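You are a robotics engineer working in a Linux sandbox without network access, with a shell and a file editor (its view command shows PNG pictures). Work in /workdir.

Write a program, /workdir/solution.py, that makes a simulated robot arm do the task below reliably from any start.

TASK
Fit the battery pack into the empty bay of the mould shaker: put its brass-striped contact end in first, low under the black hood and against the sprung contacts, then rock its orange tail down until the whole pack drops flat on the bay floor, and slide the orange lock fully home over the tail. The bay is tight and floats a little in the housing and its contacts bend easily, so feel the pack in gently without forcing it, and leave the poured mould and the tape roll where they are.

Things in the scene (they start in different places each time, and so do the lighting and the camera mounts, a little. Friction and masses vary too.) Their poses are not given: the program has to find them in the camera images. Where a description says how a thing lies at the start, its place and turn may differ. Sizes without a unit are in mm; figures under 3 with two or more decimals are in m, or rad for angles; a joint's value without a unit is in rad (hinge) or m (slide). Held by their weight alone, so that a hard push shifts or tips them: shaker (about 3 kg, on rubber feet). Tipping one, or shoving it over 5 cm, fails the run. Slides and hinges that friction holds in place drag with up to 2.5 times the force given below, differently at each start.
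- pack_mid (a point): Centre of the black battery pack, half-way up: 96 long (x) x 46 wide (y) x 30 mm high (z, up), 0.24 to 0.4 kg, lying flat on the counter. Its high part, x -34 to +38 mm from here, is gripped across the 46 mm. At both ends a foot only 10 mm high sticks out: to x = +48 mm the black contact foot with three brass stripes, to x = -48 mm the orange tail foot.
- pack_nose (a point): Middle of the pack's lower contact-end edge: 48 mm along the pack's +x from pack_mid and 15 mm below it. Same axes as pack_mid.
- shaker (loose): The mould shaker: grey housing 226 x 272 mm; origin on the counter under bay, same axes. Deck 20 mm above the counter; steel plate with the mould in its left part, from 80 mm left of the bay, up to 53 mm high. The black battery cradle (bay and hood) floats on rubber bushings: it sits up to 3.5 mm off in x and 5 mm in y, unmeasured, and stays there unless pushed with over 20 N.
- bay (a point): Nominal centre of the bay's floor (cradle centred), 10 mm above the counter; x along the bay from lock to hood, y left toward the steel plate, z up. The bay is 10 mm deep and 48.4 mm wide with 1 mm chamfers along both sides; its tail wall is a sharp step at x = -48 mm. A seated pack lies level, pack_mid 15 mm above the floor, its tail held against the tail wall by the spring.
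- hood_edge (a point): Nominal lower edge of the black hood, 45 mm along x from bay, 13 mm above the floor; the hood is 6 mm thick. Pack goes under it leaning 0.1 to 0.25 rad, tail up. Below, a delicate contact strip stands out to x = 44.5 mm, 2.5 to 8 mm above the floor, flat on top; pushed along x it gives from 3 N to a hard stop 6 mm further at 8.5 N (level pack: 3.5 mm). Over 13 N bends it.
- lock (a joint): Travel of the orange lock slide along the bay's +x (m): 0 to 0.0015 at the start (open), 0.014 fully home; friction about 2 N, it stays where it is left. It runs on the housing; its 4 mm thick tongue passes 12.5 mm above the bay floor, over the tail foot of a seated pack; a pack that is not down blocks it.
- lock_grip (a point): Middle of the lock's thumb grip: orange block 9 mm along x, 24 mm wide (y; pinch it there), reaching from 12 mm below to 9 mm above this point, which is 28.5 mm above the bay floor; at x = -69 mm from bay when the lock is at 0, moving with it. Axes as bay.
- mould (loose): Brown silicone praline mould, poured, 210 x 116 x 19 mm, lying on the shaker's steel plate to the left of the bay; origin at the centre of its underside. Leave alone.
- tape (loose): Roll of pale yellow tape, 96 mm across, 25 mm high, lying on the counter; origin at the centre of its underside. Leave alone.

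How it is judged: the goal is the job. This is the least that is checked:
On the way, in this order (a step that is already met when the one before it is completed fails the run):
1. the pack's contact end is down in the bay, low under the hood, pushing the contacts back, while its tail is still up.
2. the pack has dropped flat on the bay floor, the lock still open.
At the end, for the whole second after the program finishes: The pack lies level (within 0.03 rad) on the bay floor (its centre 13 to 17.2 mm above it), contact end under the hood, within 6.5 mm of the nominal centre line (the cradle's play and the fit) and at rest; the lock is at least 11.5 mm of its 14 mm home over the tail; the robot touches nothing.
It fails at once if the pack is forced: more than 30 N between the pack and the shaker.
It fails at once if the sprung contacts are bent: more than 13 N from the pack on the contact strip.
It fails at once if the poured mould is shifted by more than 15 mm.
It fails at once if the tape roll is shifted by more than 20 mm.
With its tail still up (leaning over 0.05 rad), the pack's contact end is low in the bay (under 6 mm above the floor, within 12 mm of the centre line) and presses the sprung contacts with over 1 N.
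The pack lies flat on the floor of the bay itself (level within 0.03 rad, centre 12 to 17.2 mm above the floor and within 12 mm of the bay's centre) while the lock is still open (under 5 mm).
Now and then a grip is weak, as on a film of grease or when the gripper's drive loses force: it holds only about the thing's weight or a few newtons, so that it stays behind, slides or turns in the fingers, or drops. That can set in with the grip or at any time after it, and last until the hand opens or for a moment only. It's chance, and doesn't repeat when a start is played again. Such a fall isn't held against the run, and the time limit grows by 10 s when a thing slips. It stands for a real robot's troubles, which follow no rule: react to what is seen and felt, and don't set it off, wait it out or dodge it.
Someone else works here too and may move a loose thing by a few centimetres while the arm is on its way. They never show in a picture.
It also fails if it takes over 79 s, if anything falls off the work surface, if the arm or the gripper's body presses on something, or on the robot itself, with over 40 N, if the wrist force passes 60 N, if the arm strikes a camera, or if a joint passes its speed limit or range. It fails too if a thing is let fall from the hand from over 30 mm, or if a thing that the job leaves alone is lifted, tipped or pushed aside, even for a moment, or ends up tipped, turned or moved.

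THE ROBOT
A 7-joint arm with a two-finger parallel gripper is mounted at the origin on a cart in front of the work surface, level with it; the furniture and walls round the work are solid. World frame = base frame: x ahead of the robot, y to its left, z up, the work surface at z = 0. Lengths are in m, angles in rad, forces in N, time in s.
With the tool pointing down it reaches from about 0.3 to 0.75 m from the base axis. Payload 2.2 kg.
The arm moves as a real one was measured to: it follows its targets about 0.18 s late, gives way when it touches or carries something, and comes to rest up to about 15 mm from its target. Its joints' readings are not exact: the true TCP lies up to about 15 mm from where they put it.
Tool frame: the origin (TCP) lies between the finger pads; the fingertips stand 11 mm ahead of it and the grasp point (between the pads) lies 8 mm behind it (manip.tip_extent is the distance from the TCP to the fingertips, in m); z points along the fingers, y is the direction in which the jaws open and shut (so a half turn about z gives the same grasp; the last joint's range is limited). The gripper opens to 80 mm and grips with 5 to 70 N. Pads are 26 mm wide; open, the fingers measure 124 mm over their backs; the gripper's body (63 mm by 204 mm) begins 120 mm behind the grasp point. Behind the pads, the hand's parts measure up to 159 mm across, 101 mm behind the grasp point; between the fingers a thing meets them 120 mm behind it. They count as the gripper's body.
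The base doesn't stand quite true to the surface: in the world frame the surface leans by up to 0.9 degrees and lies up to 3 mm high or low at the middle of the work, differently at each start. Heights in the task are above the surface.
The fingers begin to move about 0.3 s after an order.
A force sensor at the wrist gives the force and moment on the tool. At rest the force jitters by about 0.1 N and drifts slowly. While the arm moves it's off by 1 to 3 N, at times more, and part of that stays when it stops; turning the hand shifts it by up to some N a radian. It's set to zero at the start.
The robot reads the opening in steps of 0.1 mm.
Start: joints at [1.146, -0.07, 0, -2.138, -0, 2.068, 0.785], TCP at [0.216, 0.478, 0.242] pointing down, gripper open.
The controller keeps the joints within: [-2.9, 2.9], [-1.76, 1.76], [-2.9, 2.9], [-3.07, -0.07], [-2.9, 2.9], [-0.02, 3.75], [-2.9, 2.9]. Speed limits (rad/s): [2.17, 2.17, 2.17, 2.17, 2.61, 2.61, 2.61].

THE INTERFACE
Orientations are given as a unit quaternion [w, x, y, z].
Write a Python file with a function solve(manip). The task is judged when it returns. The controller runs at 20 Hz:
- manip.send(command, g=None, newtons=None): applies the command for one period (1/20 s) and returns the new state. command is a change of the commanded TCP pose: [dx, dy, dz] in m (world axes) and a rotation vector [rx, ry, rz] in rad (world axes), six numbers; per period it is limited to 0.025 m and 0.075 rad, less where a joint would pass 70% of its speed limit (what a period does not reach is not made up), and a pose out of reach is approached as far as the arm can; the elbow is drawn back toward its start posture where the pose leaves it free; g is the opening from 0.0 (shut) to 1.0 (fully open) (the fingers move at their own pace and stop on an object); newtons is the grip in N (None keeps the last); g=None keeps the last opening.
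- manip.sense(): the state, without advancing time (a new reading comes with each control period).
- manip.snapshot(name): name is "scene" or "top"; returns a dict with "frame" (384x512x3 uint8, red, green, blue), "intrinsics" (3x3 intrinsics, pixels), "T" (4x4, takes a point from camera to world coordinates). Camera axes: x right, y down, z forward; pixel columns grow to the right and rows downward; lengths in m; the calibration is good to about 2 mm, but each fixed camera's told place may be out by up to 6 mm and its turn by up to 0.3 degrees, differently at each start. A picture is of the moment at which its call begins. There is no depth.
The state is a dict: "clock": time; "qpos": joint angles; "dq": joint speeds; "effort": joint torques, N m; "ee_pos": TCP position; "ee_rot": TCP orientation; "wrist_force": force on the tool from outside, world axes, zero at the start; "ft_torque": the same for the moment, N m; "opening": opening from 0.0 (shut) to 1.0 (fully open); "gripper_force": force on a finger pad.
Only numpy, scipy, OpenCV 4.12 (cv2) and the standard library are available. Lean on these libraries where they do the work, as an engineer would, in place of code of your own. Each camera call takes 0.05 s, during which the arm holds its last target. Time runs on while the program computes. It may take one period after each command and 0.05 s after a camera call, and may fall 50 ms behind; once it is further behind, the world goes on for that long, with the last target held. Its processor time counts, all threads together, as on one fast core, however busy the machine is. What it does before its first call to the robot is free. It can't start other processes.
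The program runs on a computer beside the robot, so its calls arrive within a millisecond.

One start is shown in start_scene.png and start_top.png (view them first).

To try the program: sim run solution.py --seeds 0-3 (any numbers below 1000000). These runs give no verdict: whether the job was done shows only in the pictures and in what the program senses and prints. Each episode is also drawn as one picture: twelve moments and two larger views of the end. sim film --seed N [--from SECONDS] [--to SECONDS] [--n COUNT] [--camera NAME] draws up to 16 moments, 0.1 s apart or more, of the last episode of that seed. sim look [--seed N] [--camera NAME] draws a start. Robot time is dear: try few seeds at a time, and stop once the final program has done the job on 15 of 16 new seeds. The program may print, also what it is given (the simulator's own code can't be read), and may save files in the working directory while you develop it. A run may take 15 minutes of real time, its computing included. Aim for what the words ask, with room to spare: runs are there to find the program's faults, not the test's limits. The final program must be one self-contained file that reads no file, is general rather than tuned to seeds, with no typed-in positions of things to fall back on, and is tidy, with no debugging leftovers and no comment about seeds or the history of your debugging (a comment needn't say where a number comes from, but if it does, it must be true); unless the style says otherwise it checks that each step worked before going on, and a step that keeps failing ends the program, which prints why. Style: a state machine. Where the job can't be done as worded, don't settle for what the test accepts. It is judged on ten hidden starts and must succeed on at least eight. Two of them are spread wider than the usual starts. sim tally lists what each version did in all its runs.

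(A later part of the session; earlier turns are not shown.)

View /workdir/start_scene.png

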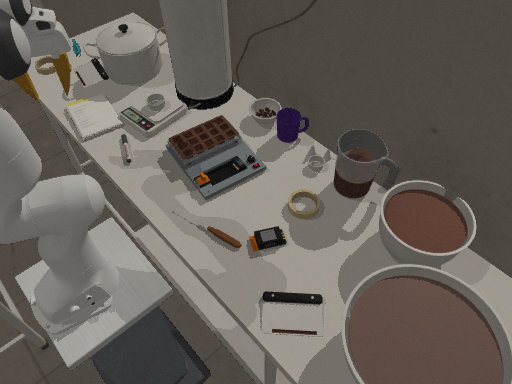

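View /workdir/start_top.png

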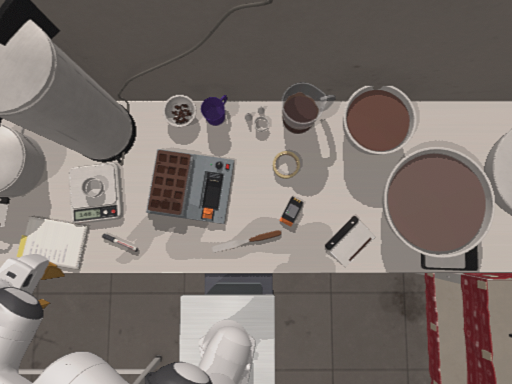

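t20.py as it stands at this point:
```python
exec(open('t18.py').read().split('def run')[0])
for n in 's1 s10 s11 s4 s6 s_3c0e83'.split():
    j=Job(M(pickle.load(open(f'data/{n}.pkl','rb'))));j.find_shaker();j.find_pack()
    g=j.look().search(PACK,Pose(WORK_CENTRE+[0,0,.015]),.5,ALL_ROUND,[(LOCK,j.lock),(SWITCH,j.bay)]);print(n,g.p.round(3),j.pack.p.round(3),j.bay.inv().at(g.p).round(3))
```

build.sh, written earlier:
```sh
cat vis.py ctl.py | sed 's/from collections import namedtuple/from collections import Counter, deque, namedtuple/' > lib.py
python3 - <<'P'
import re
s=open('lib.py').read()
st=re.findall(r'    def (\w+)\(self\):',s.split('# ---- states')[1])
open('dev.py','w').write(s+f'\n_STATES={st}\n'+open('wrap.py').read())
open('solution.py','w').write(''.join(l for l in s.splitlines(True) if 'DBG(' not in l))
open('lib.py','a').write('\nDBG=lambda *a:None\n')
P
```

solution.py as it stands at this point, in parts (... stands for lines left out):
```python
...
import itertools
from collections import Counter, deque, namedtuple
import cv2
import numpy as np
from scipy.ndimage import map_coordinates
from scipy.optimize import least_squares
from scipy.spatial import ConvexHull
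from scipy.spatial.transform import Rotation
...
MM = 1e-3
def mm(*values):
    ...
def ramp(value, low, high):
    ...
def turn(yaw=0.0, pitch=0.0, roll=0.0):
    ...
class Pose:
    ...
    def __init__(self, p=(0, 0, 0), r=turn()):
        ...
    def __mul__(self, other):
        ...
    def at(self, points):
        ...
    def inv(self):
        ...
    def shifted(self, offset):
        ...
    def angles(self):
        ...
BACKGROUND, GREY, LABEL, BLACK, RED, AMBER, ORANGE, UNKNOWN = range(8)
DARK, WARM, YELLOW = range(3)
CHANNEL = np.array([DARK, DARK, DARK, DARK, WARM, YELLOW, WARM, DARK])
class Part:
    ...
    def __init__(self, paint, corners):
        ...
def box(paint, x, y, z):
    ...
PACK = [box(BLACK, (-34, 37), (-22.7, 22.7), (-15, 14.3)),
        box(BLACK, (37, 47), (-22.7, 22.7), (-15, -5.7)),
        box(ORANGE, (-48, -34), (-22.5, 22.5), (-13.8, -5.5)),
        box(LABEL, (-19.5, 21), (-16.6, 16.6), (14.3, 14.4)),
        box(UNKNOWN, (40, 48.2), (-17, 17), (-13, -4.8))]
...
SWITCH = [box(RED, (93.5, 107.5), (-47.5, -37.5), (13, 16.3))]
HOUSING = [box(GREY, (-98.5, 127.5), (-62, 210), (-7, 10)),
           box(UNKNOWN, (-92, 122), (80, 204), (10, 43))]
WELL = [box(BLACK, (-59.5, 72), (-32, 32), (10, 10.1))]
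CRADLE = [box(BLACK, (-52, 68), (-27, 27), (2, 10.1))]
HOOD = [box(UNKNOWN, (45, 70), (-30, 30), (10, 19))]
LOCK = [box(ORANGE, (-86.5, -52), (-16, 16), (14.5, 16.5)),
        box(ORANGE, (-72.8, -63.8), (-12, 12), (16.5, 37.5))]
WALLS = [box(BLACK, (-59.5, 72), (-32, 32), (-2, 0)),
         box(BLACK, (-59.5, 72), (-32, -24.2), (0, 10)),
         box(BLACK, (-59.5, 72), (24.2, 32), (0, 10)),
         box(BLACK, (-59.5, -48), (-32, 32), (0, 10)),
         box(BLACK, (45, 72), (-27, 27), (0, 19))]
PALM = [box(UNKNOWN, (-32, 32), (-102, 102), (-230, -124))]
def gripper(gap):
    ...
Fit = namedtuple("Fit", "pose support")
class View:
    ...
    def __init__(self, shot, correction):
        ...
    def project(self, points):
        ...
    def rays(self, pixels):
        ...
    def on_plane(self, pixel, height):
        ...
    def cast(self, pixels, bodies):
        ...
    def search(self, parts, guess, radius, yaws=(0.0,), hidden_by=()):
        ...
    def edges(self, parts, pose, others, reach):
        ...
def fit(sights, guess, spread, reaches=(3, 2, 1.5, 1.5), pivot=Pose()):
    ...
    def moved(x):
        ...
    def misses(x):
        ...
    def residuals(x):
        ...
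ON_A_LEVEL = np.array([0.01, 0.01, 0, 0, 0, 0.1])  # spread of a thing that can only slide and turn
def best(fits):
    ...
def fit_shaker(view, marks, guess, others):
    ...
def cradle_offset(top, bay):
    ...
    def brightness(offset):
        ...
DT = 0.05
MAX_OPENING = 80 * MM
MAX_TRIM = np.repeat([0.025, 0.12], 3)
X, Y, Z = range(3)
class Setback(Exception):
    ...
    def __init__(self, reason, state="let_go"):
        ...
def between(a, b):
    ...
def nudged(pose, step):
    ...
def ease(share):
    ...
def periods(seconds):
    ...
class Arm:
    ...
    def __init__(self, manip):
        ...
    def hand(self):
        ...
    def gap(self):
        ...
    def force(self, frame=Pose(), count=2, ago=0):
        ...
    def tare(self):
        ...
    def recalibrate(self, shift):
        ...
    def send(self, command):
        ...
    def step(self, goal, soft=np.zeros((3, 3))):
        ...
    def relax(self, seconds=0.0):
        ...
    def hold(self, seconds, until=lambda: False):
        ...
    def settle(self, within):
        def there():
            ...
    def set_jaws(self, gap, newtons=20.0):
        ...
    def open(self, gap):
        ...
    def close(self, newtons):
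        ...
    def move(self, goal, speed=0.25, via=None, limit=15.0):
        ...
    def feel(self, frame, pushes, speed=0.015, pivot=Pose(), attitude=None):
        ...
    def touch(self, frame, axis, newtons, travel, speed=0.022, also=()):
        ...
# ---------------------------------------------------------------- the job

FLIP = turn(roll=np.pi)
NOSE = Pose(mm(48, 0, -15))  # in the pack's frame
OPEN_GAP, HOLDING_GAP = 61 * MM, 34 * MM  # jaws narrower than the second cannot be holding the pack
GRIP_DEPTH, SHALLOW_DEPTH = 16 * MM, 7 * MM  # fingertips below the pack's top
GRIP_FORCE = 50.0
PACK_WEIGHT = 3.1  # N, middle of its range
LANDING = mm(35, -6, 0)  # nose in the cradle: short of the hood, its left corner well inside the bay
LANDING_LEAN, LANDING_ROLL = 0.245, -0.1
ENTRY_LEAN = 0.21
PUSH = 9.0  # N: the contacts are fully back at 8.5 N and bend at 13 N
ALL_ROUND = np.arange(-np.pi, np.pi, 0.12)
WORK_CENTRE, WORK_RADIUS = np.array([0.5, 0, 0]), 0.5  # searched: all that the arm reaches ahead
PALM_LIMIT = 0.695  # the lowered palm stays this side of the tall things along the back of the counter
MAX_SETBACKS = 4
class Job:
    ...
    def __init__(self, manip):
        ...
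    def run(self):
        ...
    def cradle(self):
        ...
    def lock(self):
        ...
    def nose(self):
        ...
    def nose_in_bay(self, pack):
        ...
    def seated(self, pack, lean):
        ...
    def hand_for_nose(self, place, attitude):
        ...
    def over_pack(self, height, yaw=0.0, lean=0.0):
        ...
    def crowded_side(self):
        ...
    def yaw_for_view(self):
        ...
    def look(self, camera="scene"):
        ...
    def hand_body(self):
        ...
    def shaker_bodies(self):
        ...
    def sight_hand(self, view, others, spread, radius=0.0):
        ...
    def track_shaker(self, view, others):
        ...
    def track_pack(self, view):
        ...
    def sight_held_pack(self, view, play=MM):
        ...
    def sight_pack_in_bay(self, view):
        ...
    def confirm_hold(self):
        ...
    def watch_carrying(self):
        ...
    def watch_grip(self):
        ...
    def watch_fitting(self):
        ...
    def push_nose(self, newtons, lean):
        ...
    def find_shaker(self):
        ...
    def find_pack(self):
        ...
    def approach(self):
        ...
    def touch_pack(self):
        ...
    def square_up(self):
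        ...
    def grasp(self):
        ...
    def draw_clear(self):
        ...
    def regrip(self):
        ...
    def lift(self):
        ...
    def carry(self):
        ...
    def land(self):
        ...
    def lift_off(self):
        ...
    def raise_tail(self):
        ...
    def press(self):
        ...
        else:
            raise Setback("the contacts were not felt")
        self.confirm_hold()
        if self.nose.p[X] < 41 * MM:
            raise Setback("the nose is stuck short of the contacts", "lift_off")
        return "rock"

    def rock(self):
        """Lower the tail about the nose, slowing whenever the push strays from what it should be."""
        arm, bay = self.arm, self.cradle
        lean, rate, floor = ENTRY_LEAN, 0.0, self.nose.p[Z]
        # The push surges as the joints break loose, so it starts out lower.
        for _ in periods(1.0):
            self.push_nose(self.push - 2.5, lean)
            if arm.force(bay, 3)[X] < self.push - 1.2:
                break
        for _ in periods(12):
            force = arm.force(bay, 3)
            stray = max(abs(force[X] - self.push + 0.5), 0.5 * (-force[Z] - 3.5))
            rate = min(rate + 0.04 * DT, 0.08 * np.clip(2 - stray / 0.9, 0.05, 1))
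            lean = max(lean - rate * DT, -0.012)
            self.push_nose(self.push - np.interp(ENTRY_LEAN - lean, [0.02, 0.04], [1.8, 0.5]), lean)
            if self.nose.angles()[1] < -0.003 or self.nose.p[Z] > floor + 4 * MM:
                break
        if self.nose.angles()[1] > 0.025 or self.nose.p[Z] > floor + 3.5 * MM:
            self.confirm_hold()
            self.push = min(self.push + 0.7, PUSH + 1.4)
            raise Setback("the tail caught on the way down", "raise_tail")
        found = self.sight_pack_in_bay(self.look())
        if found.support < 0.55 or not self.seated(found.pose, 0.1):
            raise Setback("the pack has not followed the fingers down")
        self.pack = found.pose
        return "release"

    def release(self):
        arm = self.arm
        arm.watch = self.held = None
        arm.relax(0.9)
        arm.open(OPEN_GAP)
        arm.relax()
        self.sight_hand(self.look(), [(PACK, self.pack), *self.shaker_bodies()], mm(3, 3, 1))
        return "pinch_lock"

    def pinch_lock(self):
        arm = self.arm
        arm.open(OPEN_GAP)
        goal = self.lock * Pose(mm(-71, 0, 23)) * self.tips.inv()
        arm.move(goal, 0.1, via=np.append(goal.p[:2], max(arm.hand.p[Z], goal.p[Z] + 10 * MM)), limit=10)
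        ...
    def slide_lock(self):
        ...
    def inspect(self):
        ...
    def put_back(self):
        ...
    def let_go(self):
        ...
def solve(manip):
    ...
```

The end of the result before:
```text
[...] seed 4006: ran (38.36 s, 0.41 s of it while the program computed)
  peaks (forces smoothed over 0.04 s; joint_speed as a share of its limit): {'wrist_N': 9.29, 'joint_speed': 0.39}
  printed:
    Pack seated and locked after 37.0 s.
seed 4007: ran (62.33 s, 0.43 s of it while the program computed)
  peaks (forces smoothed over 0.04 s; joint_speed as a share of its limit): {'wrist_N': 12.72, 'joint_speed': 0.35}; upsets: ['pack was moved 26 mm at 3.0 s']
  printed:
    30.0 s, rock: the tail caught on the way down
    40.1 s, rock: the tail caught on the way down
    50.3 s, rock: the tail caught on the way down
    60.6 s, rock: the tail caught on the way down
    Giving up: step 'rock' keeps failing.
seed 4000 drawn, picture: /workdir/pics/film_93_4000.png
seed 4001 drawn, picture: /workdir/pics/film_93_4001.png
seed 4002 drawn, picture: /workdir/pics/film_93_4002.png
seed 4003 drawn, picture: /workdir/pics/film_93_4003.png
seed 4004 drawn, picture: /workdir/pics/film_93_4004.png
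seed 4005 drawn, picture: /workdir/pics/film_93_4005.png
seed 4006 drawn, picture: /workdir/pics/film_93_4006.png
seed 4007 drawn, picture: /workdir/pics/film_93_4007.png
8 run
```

```bash
cd /workdir && sim run dev.py --seeds 4007 2>&1 | tail -70; cat pl.py
```

View /workdir/pics/film_93_4007.png

```text
seed 4007: ran (40.07 s, 0.32 s of it while the program computed)
  peaks (forces smoothed over 0.04 s; joint_speed as a share of its limit): {'wrist_N': 9.4, 'joint_speed': 0.35}; upsets: ['pack was moved 26 mm at 2.8 s']
  printed:
       0.0 bay [515.1, -75.2, 10.0] -0.137 -0.0033 0.8819 0.8195
       0.0 shaker [0.0, -0.0, 0.0] 0.0007 0.8146
       0.0 found [589.8, -244.2, 14.6] [-766.6, 0.0, 0.0] 0.9849 [135.9, -182.2, -10.4]
       5.0 hand [-8.4, 1.3, -4.3] 0.9149
       5.0 pack [-1.4, 25.7, 0.0] -0.0039 0.9767
       6.1 hand [-0.3, 0.2, 0.1] 0.9583
       6.1 pack [-0.1, -0.0, 0.0] -0.0 0.9726
       8.3 touch -0.0011
       8.3 hand [-1.5, -1.1, -0.0] 1.0
       8.3 offset [-10.2, 0.4, -3.1]
       8.7 pack [0.3, -0.2, 0.0] 0.0036 0.9833
       12.6 inhand [-3.1, 0.5, 9.4] [-0.7, -0.5, -5.7] 0.0434
       15.4 shaker [-0.0, -0.9, 0.0] 0.0006 0.8
       15.4 hand [0.6, 1.8, 2.1] 0.9756
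       15.4 held [-0.7, -0.2, -0.4] [0.0, -34.1, -0.0] 0.9853
       18.3 first [35.1, -7.0, 8.6] [0.5, 246.0, -103.5]
       20.0 wall [34.9, 1.8, 2.7] [7.6, 247.3, -101.0]
       21.0 floor [36.9, 1.3, 0.5] [-4.5, 242.4, 2.3]
       21.0 held [0.5, -0.6, -0.5] [0.0, -4.5, -0.0] 0.9828
       24.3 pressed [51.4, 1.3, 0.1] [0.6, 213.1, 3.2]
       24.3 held [-0.9, -0.9, -1.0] [0.0, 33.7, 0.0] 0.9889
       29.2 rocked [52.6, 3.8, 1.5] [0.6, -4.4, -1.4]
       29.2 inbay [50.8, -0.3, -0.1] 0.0318 0.9853
       30.6 hand [-0.4, -2.8, -0.3] 0.9437
       33.3 lockgap 0.0212
       36.3 lock 1.0 0.0134
       38.6 inbay [48.6, 0.3, 0.1] 0.0262 1.0
       38.6 final 0.0129 0.9062
    Pack seated and locked after 38.6 s.
    LOG 157faf
seed 4007 drawn, picture: /workdir/pics/film_94_4007.png
1 run
import sys,glob,os
from lib import *
from u import plot,tile,pickle
def P(x): return Pose(x[0],Rotation.from_quat(x[1]))
def get(h=None):
    f=f'data/run_{h}.pk' if h else max(glob.glob('data/run_*'),key=os.path.getmtime)
    return pickle.load(open(f,'rb'))
if __name__=='__main__':
  log,snaps=get(sys.argv[1] if sys.argv[1]!='-' else None);t0,t1=float(sys.argv[2]),float(sys.argv[3])
  log=[l for l in log if t0<=l['clock']<=t1];A=lambda k:np.array([l[k] for l in log])
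  bay=P(log[-1]['bay'])*Pose((0,log[-1]['cy'],0));Ri=bay.r.inv()
  held=[l['held'] for l in log if l['held']];tool=P(held[-1])*NOSE if held else Pose()
  N=[bay.inv()*P(l['hand'])*tool for l in log]
  n=np.array([x.p for x in N])*1e3;ang=np.array([x.angles()[::-1] for x in N])
  e=np.array([between(P(l['hand']),P(l['goal'])) for l in log])
  F=-Ri.apply(A('wrist_force')-A('zero')[:,:3])
  plot(A('clock'),[('nose x',np.clip(n[:,0],25,62)),('nose y,z',np.clip(n[:,1:],-10,15)),('rpy',np.clip(ang,-.12,.3)),('goal-hand',np.clip(Ri.apply(e[:,:3])*1e3,-15,15)),('rot err',np.clip(e[:,3:],-.03,.03)),('F push',F),('g',np.c_[A('opening')*80,A('gripper_force')])],list(A('tag')),H=190)
  L=[]
  for s in snaps:
    if s['name']!='scene' or not t0<=s['s']['clock']<=t1 or s['bay'] is None: continue
    v=View(s['shot'],s['corr']);c=P(s['hand']).p if s['tag'] not in('find_pack','end') else P(s['bay']).p
    u,w=v.project(c).astype(int);u=np.clip(u,40,470);w=np.clip(w,35,340)
    im=cv2.resize(s['shot']['frame'][w-30:w+34,u-40:u+32,::-1],None,fx=6,fy=6,interpolation=cv2.INTER_CUBIC);im=(255*(im/255)**.7).astype(np.uint8)
    cv2.putText(im,'%s %.1f'%(s['tag'],s['s']['clock']),(3,15),0,.6,(0,255,255));L.append(im)
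  if L: cv2.imwrite('z2.png',tile(L,4))
```

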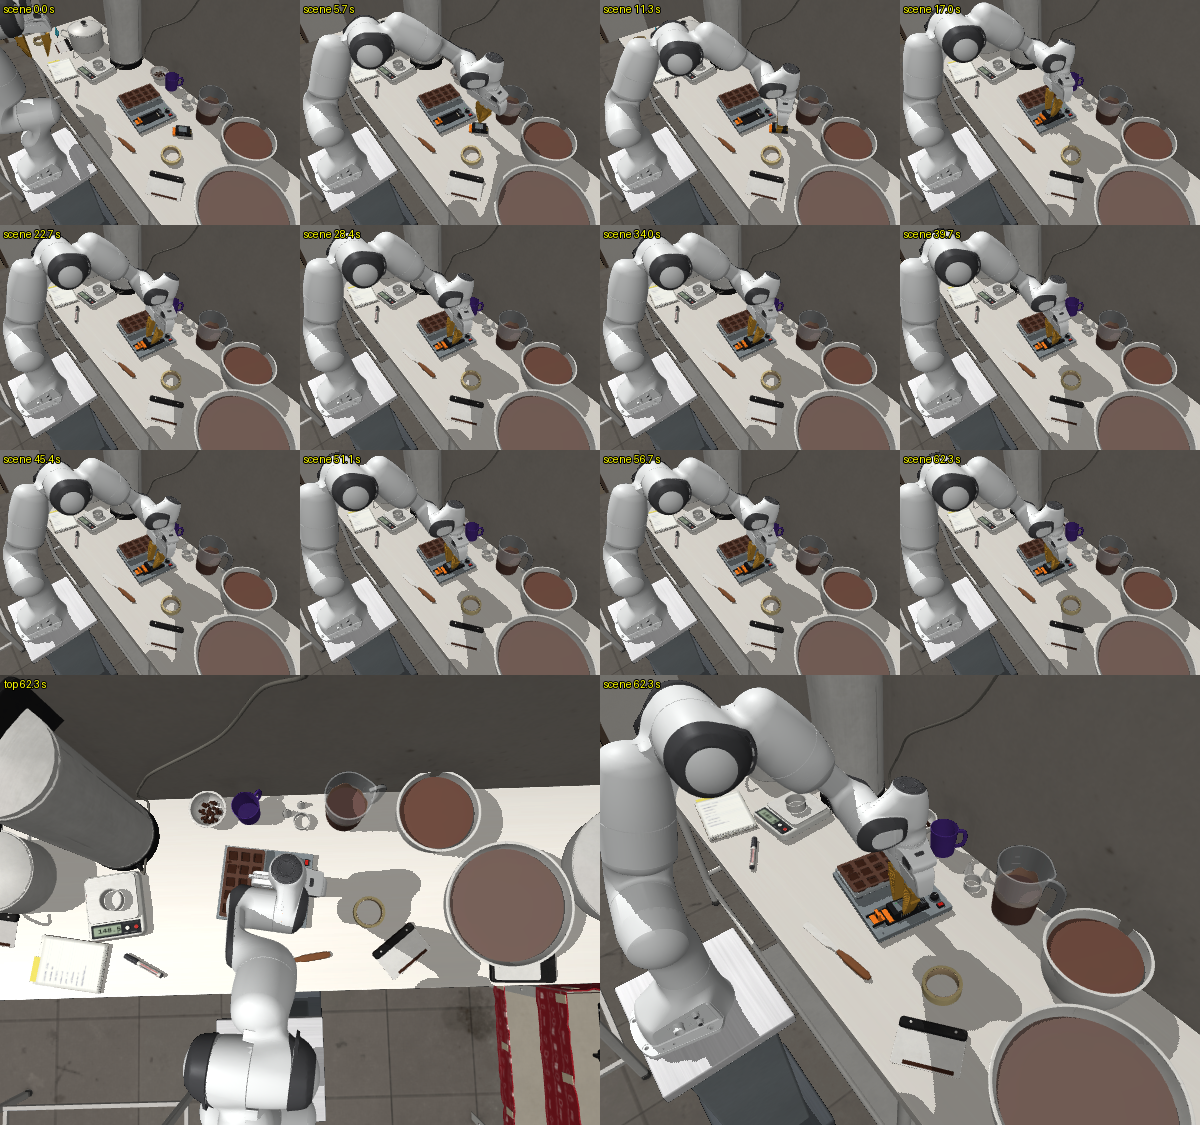

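```bash
cd /workdir && python3 pl.py 157faf 17 31 && python3 -c "
import cv2,numpy as np
a=cv2.imread('pics/film_93_4007.png');b=cv2.imread('pics/film_94_4007.png')
c=lambda im:(255*(cv2.resize(im[860:950,840:960],None,fx=6,fy=6,interpolation=cv2.INTER_CUBIC)/255)**.6).astype(np.uint8)
row=[]
for (r,k) in [(1,0),(1,1),(1,2),(1,3),(2,0),(2,1),(2,2),(2,3)]:
    row.append((255*(cv2.resize(a[r*225+95:r*225+140,k*300+120:k*300+180],None,fx=6,fy=6,interpolation=cv2.INTER_CUBIC)/255)**.6).astype(np.uint8))
cv2.imwrite('z3.png',np.vstack([np.hstack([c(a),c(b)]),np.hstack(row[:4]),np.hstack(row[4:])]))"
```

View /workdir/z3.png

View /workdir/z.png

View /workdir/z2.png

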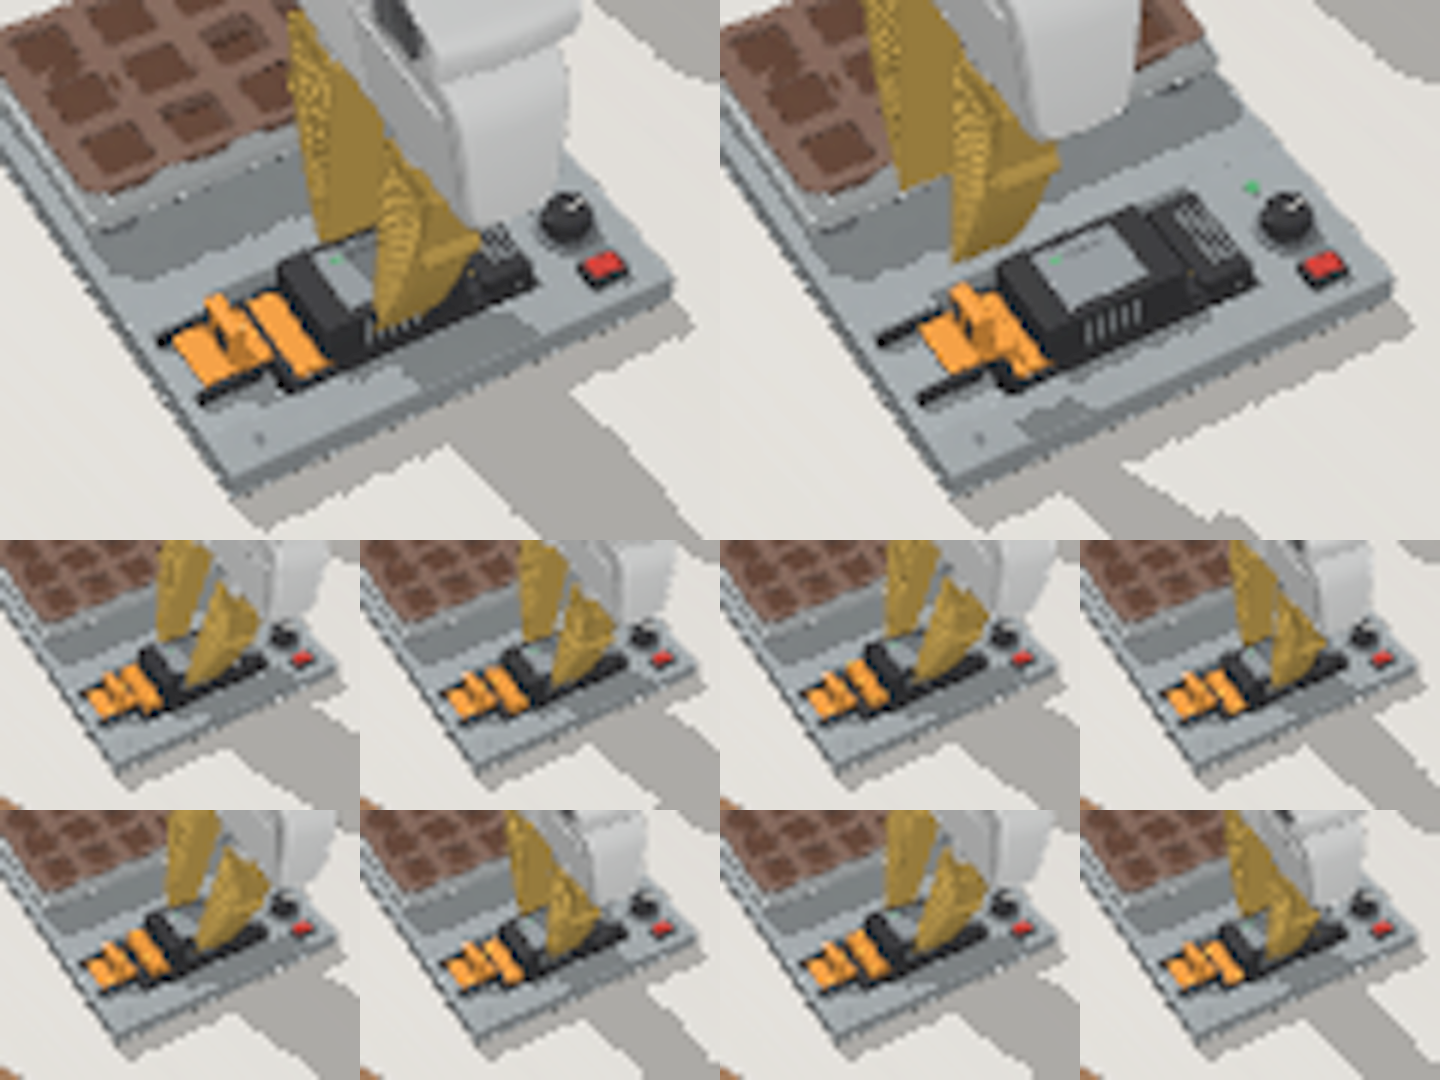

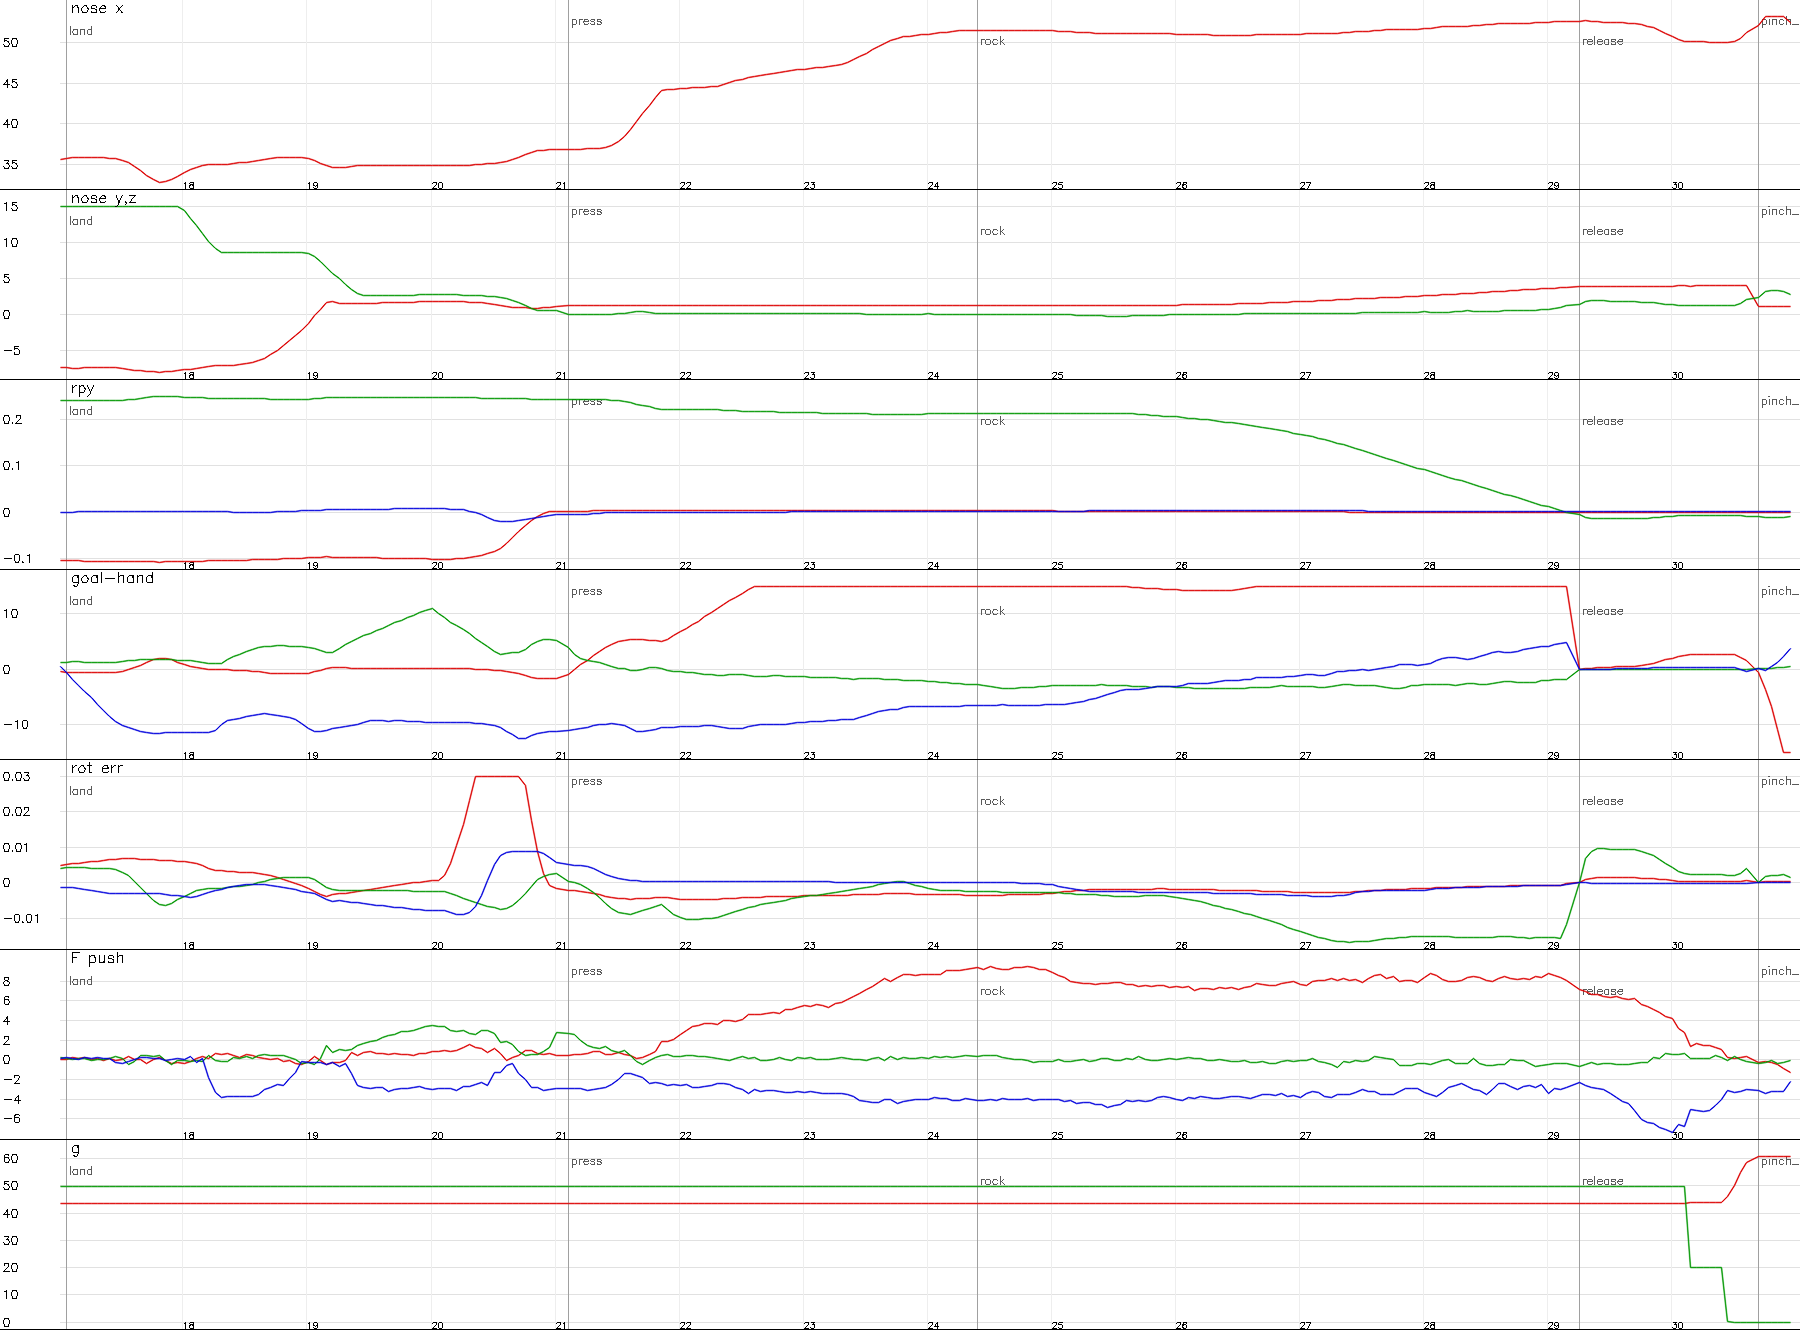

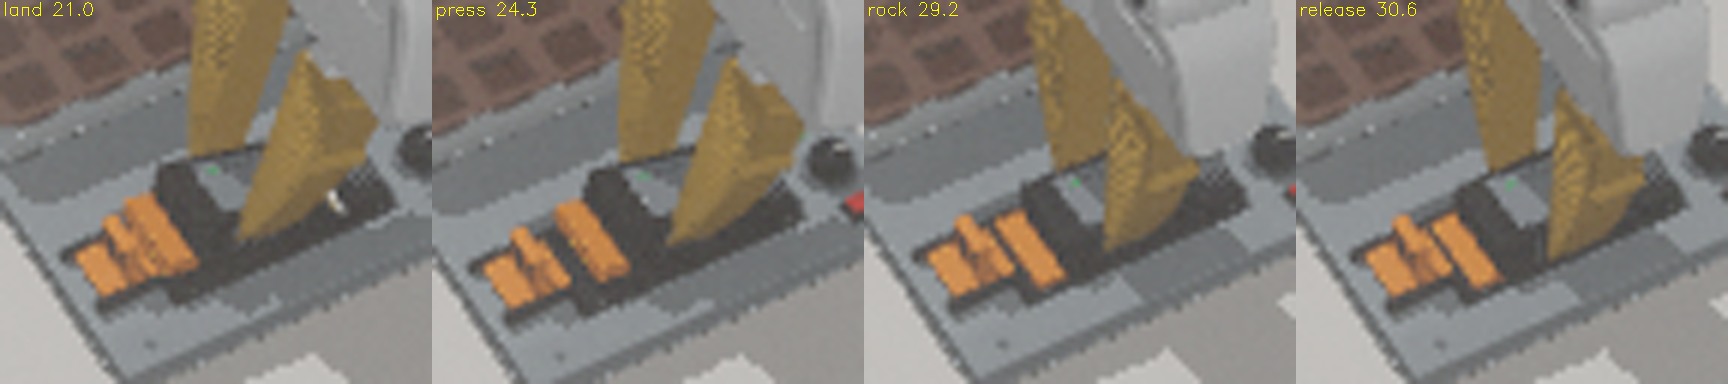

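```bash
cd /workdir && cat wrap.py && cat > t20.py <<'E'
import glob,os,pickle
from pl import *
for f in sorted(glob.glob('data/run_*'),key=os.path.getmtime):
    log,_=pickle.load(open(f,'rb'))
    L=[l for l in log if l['tag']=='rock' and l['held']]
    if len(L)<50: continue
    bay=P(L[-1]['bay'])*Pose((0,L[-1]['cy'],0))
    N=[bay.inv()*P(l['hand'])*P(l['held'])*NOSE for l in L]
    z=np.array([n.p[2] for n in N])*1e3;a=np.array([n.angles()[1] for n in N])
    fl=z[0];rise=[]
    for i in range(len(z)):
        fl=min(z[i],fl+15*max(a[i-1]-a[i],0)) if i else fl; rise.append(z[i]-fl)
    rise=np.array(rise)
    at=lambda x,v:np.interp(-x,np.maximum.accumulate(-a),v)
    print(f[9:15],len(L),'dz@',np.round([at(x,z)-z[0] for x in (.18,.15,.1,.05,.03,.02,.01,0,-.005)],1),'maxrise>0.03 %.2f end %.2f'%(rise[a>.03].max(),rise[-1]))
E
python3 t20.py
```

```text


import pickle as _pk, hashlib as _hl, time as _tm
_J={}
def DBG(tag,*a):
    f=lambda v:(np.round(v*1e3,1).tolist() if isinstance(v,np.ndarray) else round(float(v),4))
    print('   %.1f'%_J['job'].arm.state['clock'],tag,*[f(v) for v in a])
import json as _js
_F=_js.load(open('/workdir/fault.json'))
class _M:
    def __init__(s,m): s.m=m;s.tip_extent=m.tip_extent;s.log=[];s.snaps=[];s.tag='';s.h=None
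    def sense(s): return s.m.sense()
    def info(s):
        j=_J['job'];P=lambda p:None if p is None else (p.p.copy(),p.r.as_quat())
        return dict(tag=s.tag,hand=P(j.arm.hand),cmd=P(j.arm.command),goal=P(j.arm.goal),bay=P(j.bay),cy=j.cradle_y,held=P(j.held),pack=P(j.pack),zero=j.arm.zero.copy(),corr=j.scene_correction.copy())
    def send(s,c,g=None,n=None):
        f=_F.get(s.h);lie=False
        if f and 'tag' in f and not f.get('over'):
            if s.tag==f['tag'] or 'k' in f: f['k']=f.get('k',0)+1
            if f.get('k',0)>f['at']*20:
                if g>.3 and not f.get('on'): pass
                elif g>.3 or f['k']>(f['at']+f['for'])*20: f['over']=1
                else: g,n,lie=f.get('g',g),5.,f.get('lie',1);f['on']=1
        r=s.m.send(c,g,n)
        if lie: r=dict(r,gripper_force=50.)
        s.log.append(dict(r,**s.info()));return r
    def snapshot(s,n):
        r=s.m.snapshot(n)
        if s.h is None: s.h=_hl.md5(np.asarray(r['T']).tobytes()).hexdigest()[:6]
        s.snaps.append(dict(shot=r,name=n,s=_J['job'].arm.state,**s.info()));return r
def solve(manip):
    m=_M(manip);j=_J['job']=Job(m)
    def wrapit(n,f):
        def g(*a): m.tag=n;return f(*a)
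        return g
    for n in _STATES: setattr(j,n,wrapit(n,getattr(j,n)))
    if 1:
        rock=j.rock
        def rock2():
            f=_F.get(m.h,{})
            if 'short' in f and not f.get('done'):
                f['done']=1;j.held=j.held*NOSE*Pose(r=turn(pitch=-f['short']))*NOSE.inv();j.seated0=j.seated;j.seated=lambda *a:True
                try: return rock()
                finally: j.seated=j.seated0
            return rock()
        j.rock=rock2
    try: j.run()
    finally:
        m.tag='end';m.snapshot('scene');print('LOG',m.h)
        _pk.dump((m.log,m.snaps),open(f'/workdir/data/run_{m.h}.pk','wb'))
a16c17 65 dz@ [-1.4 -1.  -1.1 -1.3 -1.5 -1.6 -1.6 -1.4 -1.1] maxrise>0.03 0.46 end 0.46
6bcfbb 93 dz@ [0.  0.2 0.2 0.2 0.3 0.3 0.4 0.6 0.7] maxrise>0.03 0.46 end 0.17
aded68 92 dz@ [-0.1 -0.   0.1  0.3  0.4  0.4  0.5  0.7  0.7] maxrise>0.03 0.71 end 0.13
16e8f9 76 dz@ [-0.2 -0.3 -0.2  0.1  0.1  0.2  0.2  0.2  0.2] maxrise>0.03 0.38 end 0.00
9ca460 88 dz@ [-0.1  0.   0.   0.1  0.2  0.3  0.3  0.4  0.4] maxrise>0.03 0.66 end 0.01
136b76 76 dz@ [0.  0.1 0.3 0.5 0.6 0.6 0.7 0.8 0.8] maxrise>0.03 0.39 end 0.02
2e7a1a 87 dz@ [-0.2 -0.1  0.1  0.3  0.2  0.2  0.2  0.3  0.3] maxrise>0.03 0.70 end 0.00
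d6100c 118 dz@ [0.  0.  1.4 1.3 1.2 1.2 1.1 0.9 0.8] maxrise>0.03 3.01 end 0.00
8fe7d7 96 dz@ [-0.3 -0.3  0.   0.2  0.3  0.4  0.6  1.   1. ] maxrise>0.03 0.69 end 0.30
ed53e2 89 dz@ [-0.   0.1  0.2  0.2  0.3  0.4  0.6  1.1  1.1] maxrise>0.03 0.07 end 0.42
29ce46 96 dz@ [-0.1 -0.1  0.   0.   0.1  0.2  0.2  0.5  0.6] maxrise>0.03 0.17 end 0.18
45c156 97 dz@ [-0.3 -0.2 -0.2 -0.1 -0.   0.1  0.5  1.   1.1] maxrise>0.03 0.03 end 0.64
b4dd0c 103 dz@ [-0.2 -0.   0.   0.3  0.3  0.4  0.4  0.5  0.6] maxrise>0.03 0.12 end 0.09
e0e067 96 dz@ [-0.1 -0.   0.1  0.3  0.3  0.3  0.5  0.5  0.5] maxrise>0.03 0.18 end 0.00
f6fd1f 93 dz@ [-0.2 -0.1 -0.   0.1  0.1  0.2  0.2  0.4  0.4] maxrise>0.03 0.33 end 0.08
f7be92 96 dz@ [-0.1  0.2  0.6  0.7  0.7  0.8  0.9  0.8  0.8] maxrise>0.03 0.24 end 0.00
b0f0c8 96 dz@ [0.  0.1 0.3 0.5 0.6 0.7 0.7 1.2 1.2] maxrise>0.03 0.12 end 0.34
a64fb6 106 dz@ [0.1 0.1 0.5 0.8 0.9 0.9 0.9 1.1 1.2] maxrise>0.03 0.09 end 0.10
0baf24 95 dz@ [-0.4 -0.2  0.1  0.4  0.6  0.7  0.7  0.8  0.9] maxrise>0.03 0.43 end 0.04
157faf 96 dz@ [0.1 0.1 0.3 0.4 0.6 0.5 0.7 1.2 1.2] maxrise>0.03 0.16 end 0.37
```

```bash
cd /workdir && python3 - <<'E'
from pl import *
log,_=get('d6100c')
t=[l['clock'] for l in log if l['tag']=='rock'];print(t[0],t[-1]);print([k for k,_ in itertools.groupby(l['tag'] for l in log)])
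import os;os.system(f'python3 pl.py d6100c {t[0]-5} {t[-1]+2}')
E
```

View /workdir/z.png

```text
24.025 29.875
['approach', 'touch_pack', 'grasp', 'lift', 'carry', 'land', 'press', 'rock', 'release', 'pinch_lock', 'slide_lock', 'inspect']
```

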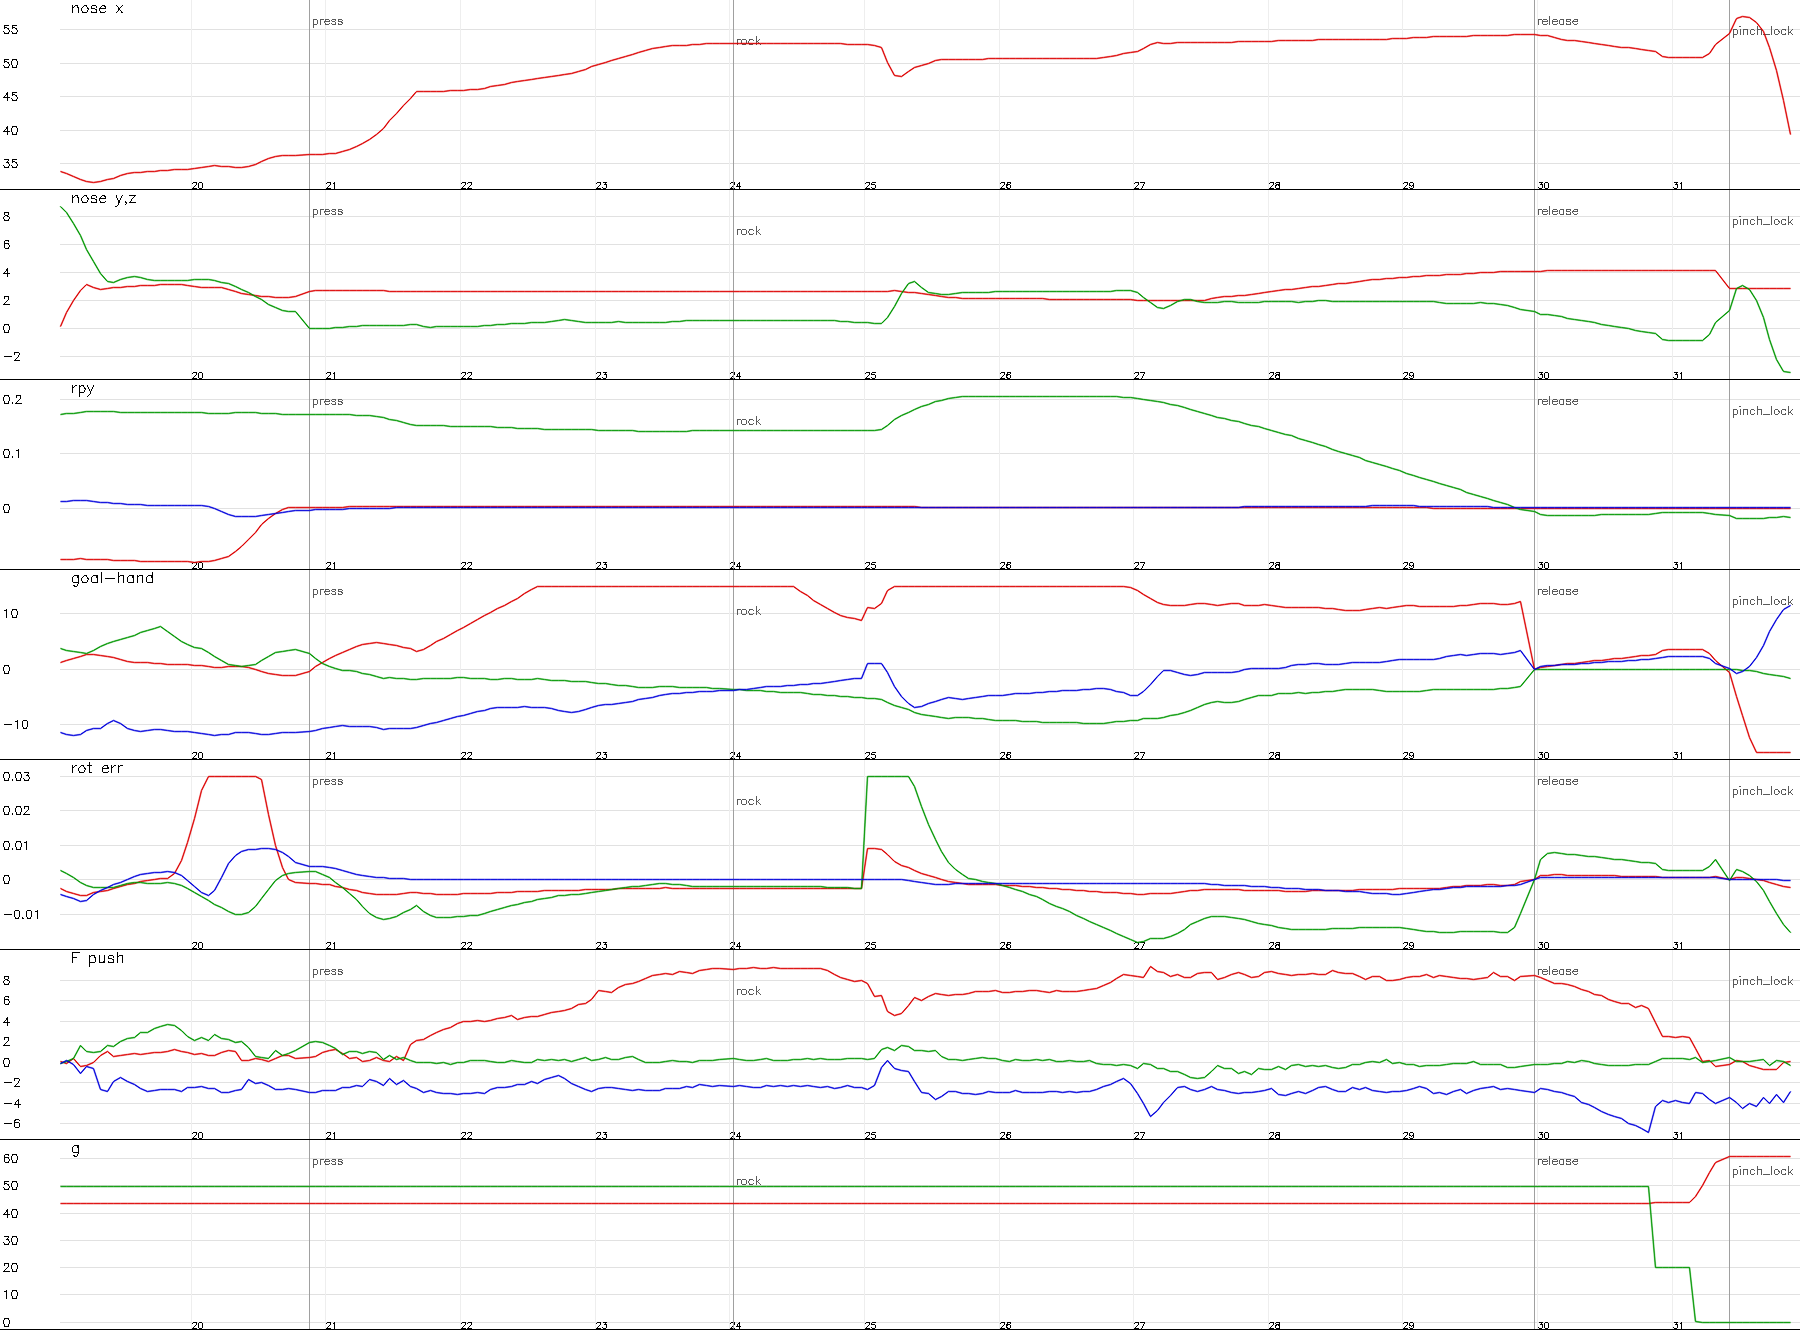

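```bash
cd /workdir && python3 - <<'E'
s=open('ctl.py').read()
a=s.index('    def rock(self):');b=s.index('    def release(self):')
s=s[:a]+'''    def rock(self):
        """Lower the tail about the nose until it lands, which shows as the nose starting to lift."""
        arm, bay = self.arm, self.cradle
        lean, rate, floor = ENTRY_LEAN, 0.0, self.nose.p[Z]
        # The push surges as the joints break loose, so it starts out lower.
        for _ in periods(1.0):
            self.push_nose(self.push - 2.5, lean)
            if arm.force(bay, 3)[X] < self.push - 1.2:
                break
        for _ in periods(12):
            force = arm.force(bay, 3)
            stray = max(abs(force[X] - self.push + 0.5), 0.5 * (-force[Z] - 3.5))
            rate = min(rate + 0.04 * DT, 0.08 * np.clip(2 - stray / 0.9, 0.05, 1))
            lean -= rate * DT
            self.push_nose(self.push - np.interp(ENTRY_LEAN - lean, [0.02, 0.04], [1.8, 0.5]), lean)
            nose = self.nose
            floor = min(nose.p[Z], floor + 15 * MM * rate * DT)  # the reported height drifts as the hand turns
            tail = nose.at([-PACK_LENGTH, 0, 0])[Z] - floor
            tail_up = tail > 7 * MM
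            if nose.p[Z] - floor > (4 if tail_up else 1) * MM or lean < -0.09:
                break
        DBG('landed', self.nose.p, self.nose.angles(), tail)
        for _ in periods(0.6):
            self.push_nose(self.push - 2.5, tail / PACK_LENGTH - 0.005)
        DBG('rocked', self.nose.p, self.nose.angles())
        found = self.sight_pack_in_bay(self.look())
        if tail_up and not self.seated(found.pose, 0.07):
            self.confirm_hold()
            self.push = PUSH + 0.7
            raise Setback("the tail caught on the way down", "let_go" if self.setbacks["rock"] else "raise_tail")
        if found.support < 0.55 or not self.seated(found.pose, 0.1):
            raise Setback("the pack has not followed the fingers down")
        self.pack = found.pose
        return "release"

'''+s[b:]
s=s.replace('''PACK_WEIGHT = 3.1''','''PACK_LENGTH = 96 * MM
PACK_WEIGHT = 3.1''')
open('ctl.py','w').write(s)
w=open('wrap.py').read()
w=w.replace('''        j.rock=rock2
''','''        j.rock=rock2
        carry=j.carry
        def carry2():
            r=carry();f=_F.get(m.h,{})
            if 'bias' in f and not f.get('bdone'):
                f['bdone']=1;j.held=j.held*NOSE*Pose(r=turn(pitch=f['bias']))*NOSE.inv();j.confirm_hold=lambda:None
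                j.arm.move(j.hand_for_nose(LANDING+mm(0,0,25),turn(0,LANDING_LEAN,LANDING_ROLL)));j.arm.settle(2*MM);j.arm.hold(.2);j.arm.tare()
            return r
        j.carry=carry2
''')
open('wrap.py','w').write(w)
E
sh build.sh; echo '{"157faf":{"bias":0.05},"b0f0c8":{"bias":-0.045}}' > fault.json; sim run dev.py --seeds 4007,3002,4001 2>&1 | grep -vE " (hand|pack|shaker|offset|touch|bay|found) "
```

```text
seed 4007: ran (40.63 s, 0.33 s of it while the program computed)
  peaks (forces smoothed over 0.04 s; joint_speed as a share of its limit): {'wrist_N': 9.27, 'joint_speed': 0.35}; upsets: ['pack was moved 26 mm at 2.9 s']
  printed:
       12.7 inhand [-3.1, 0.5, 9.4] [-0.8, -0.5, -5.8] 0.0434
       15.5 held [-0.5, -0.2, -1.0] [0.0, -12.1, -0.0] 0.9851
       19.2 first [33.6, -6.6, 7.9] [3.6, 244.0, -102.1]
       21.0 wall [34.4, 2.5, 2.3] [-0.8, 246.4, -102.1]
       22.0 floor [36.3, 1.8, 0.1] [-3.9, 242.6, 1.1]
       24.7 pressed [51.8, 1.9, -0.2] [0.7, 212.1, 1.5]
       29.2 landed [52.9, 4.2, 1.8] [3.9, 32.7, 0.4] 0.0042
       29.8 rocked [52.3, 4.3, 2.0] [4.1, 27.4, 0.3]
       29.8 inbay [49.9, -0.5, -0.1] 0.0322 0.9839
       33.9 lockgap 0.0212
       36.9 lock 1.0 0.0134
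       39.2 inbay [48.0, -0.1, -0.0] 0.0397 1.0
       39.2 final 0.0131 0.9091
    Pack seated and locked after 39.2 s.
    LOG 157faf
seed 3002: ran (41.5 s, 0.3 s of it while the program computed)
  peaks (forces smoothed over 0.04 s; joint_speed as a share of its limit): {'wrist_N': 9.22, 'joint_speed': 0.34}
  printed:
       10.6 inhand [-2.4, 0.3, 10.3] [-2.1, 4.2, -5.0] 0.0433
       13.6 held [-0.3, -0.1, -0.3] [-0.0, -25.9, 0.0] 1.0
       18.0 first [35.5, -5.9, 7.8] [0.4, 246.2, -100.2]
       19.9 wall [33.3, 4.7, 1.6] [-0.9, 246.3, -102.2]
       20.9 floor [39.8, 4.5, -0.6] [-5.2, 240.9, 3.1]
       24.1 pressed [47.9, 4.6, 0.7] [7.2, 213.3, 1.7]
       29.8 landed [49.5, 8.2, 2.9] [0.8, -68.6, -1.2] -0.0056
       30.4 rocked [49.1, 8.3, 3.2] [0.9, -73.9, -1.5]
       30.4 inbay [45.0, 0.9, 0.1] 0.0483 1.0
       34.9 lockgap 0.0212
       37.8 lock 1.0 0.0137
       40.1 inbay [43.1, 1.3, 0.8] 0.0535 0.9718
       40.1 final 0.0125 1.0
    Pack seated and locked after 40.1 s.
    LOG b0f0c8
seed 4001: ran (42.13 s, 0.28 s of it while the program computed)
  peaks (forces smoothed over 0.04 s; joint_speed as a share of its limit): {'wrist_N': 9.57, 'joint_speed': 0.35}
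  printed:
       10.9 inhand [-2.1, -0.2, 9.9] [1.1, 2.3, -1.4] 0.0433
       14.6 held [0.3, -0.2, 0.2] [0.0, -24.4, -0.0] 1.0
       18.4 first [33.3, -6.3, 6.8] [0.1, 245.4, -100.4]
       20.3 wall [34.7, 3.5, 1.3] [5.0, 246.0, -100.9]
       21.3 floor [41.0, 3.1, -1.3] [-5.1, 242.9, 2.6]
       21.3 held [0.5, -0.8, 0.4] [-0.0, -16.5, 0.0] 0.9825
       24.9 pressed [53.4, 3.0, 0.5] [5.9, 213.8, 1.2]
       24.9 held [-1.1, -1.6, -1.2] [-0.0, 18.1, -0.0] 1.0
       30.1 landed [54.5, 6.4, 3.1] [0.5, -36.1, -1.6] -0.0024
       30.7 rocked [53.7, 6.3, 3.5] [0.7, -41.0, -2.1]
       30.7 inbay [51.1, 0.3, 0.1] 0.0249 1.0
       35.4 lockgap 0.0212
       38.4 lock 1.0 0.0147
       40.7 inbay [49.8, -0.0, 0.0] 0.0153 1.0
       40.7 final 0.0135 1.0
    Pack seated and locked after 40.7 s.
    LOG 292fa9
seed 3002 drawn, picture: /workdir/pics/film_97_3002.png
seed 4001 drawn, picture: /workdir/pics/film_97_4001.png
seed 4007 drawn, picture: /workdir/pics/film_97_4007.png
3 run
```

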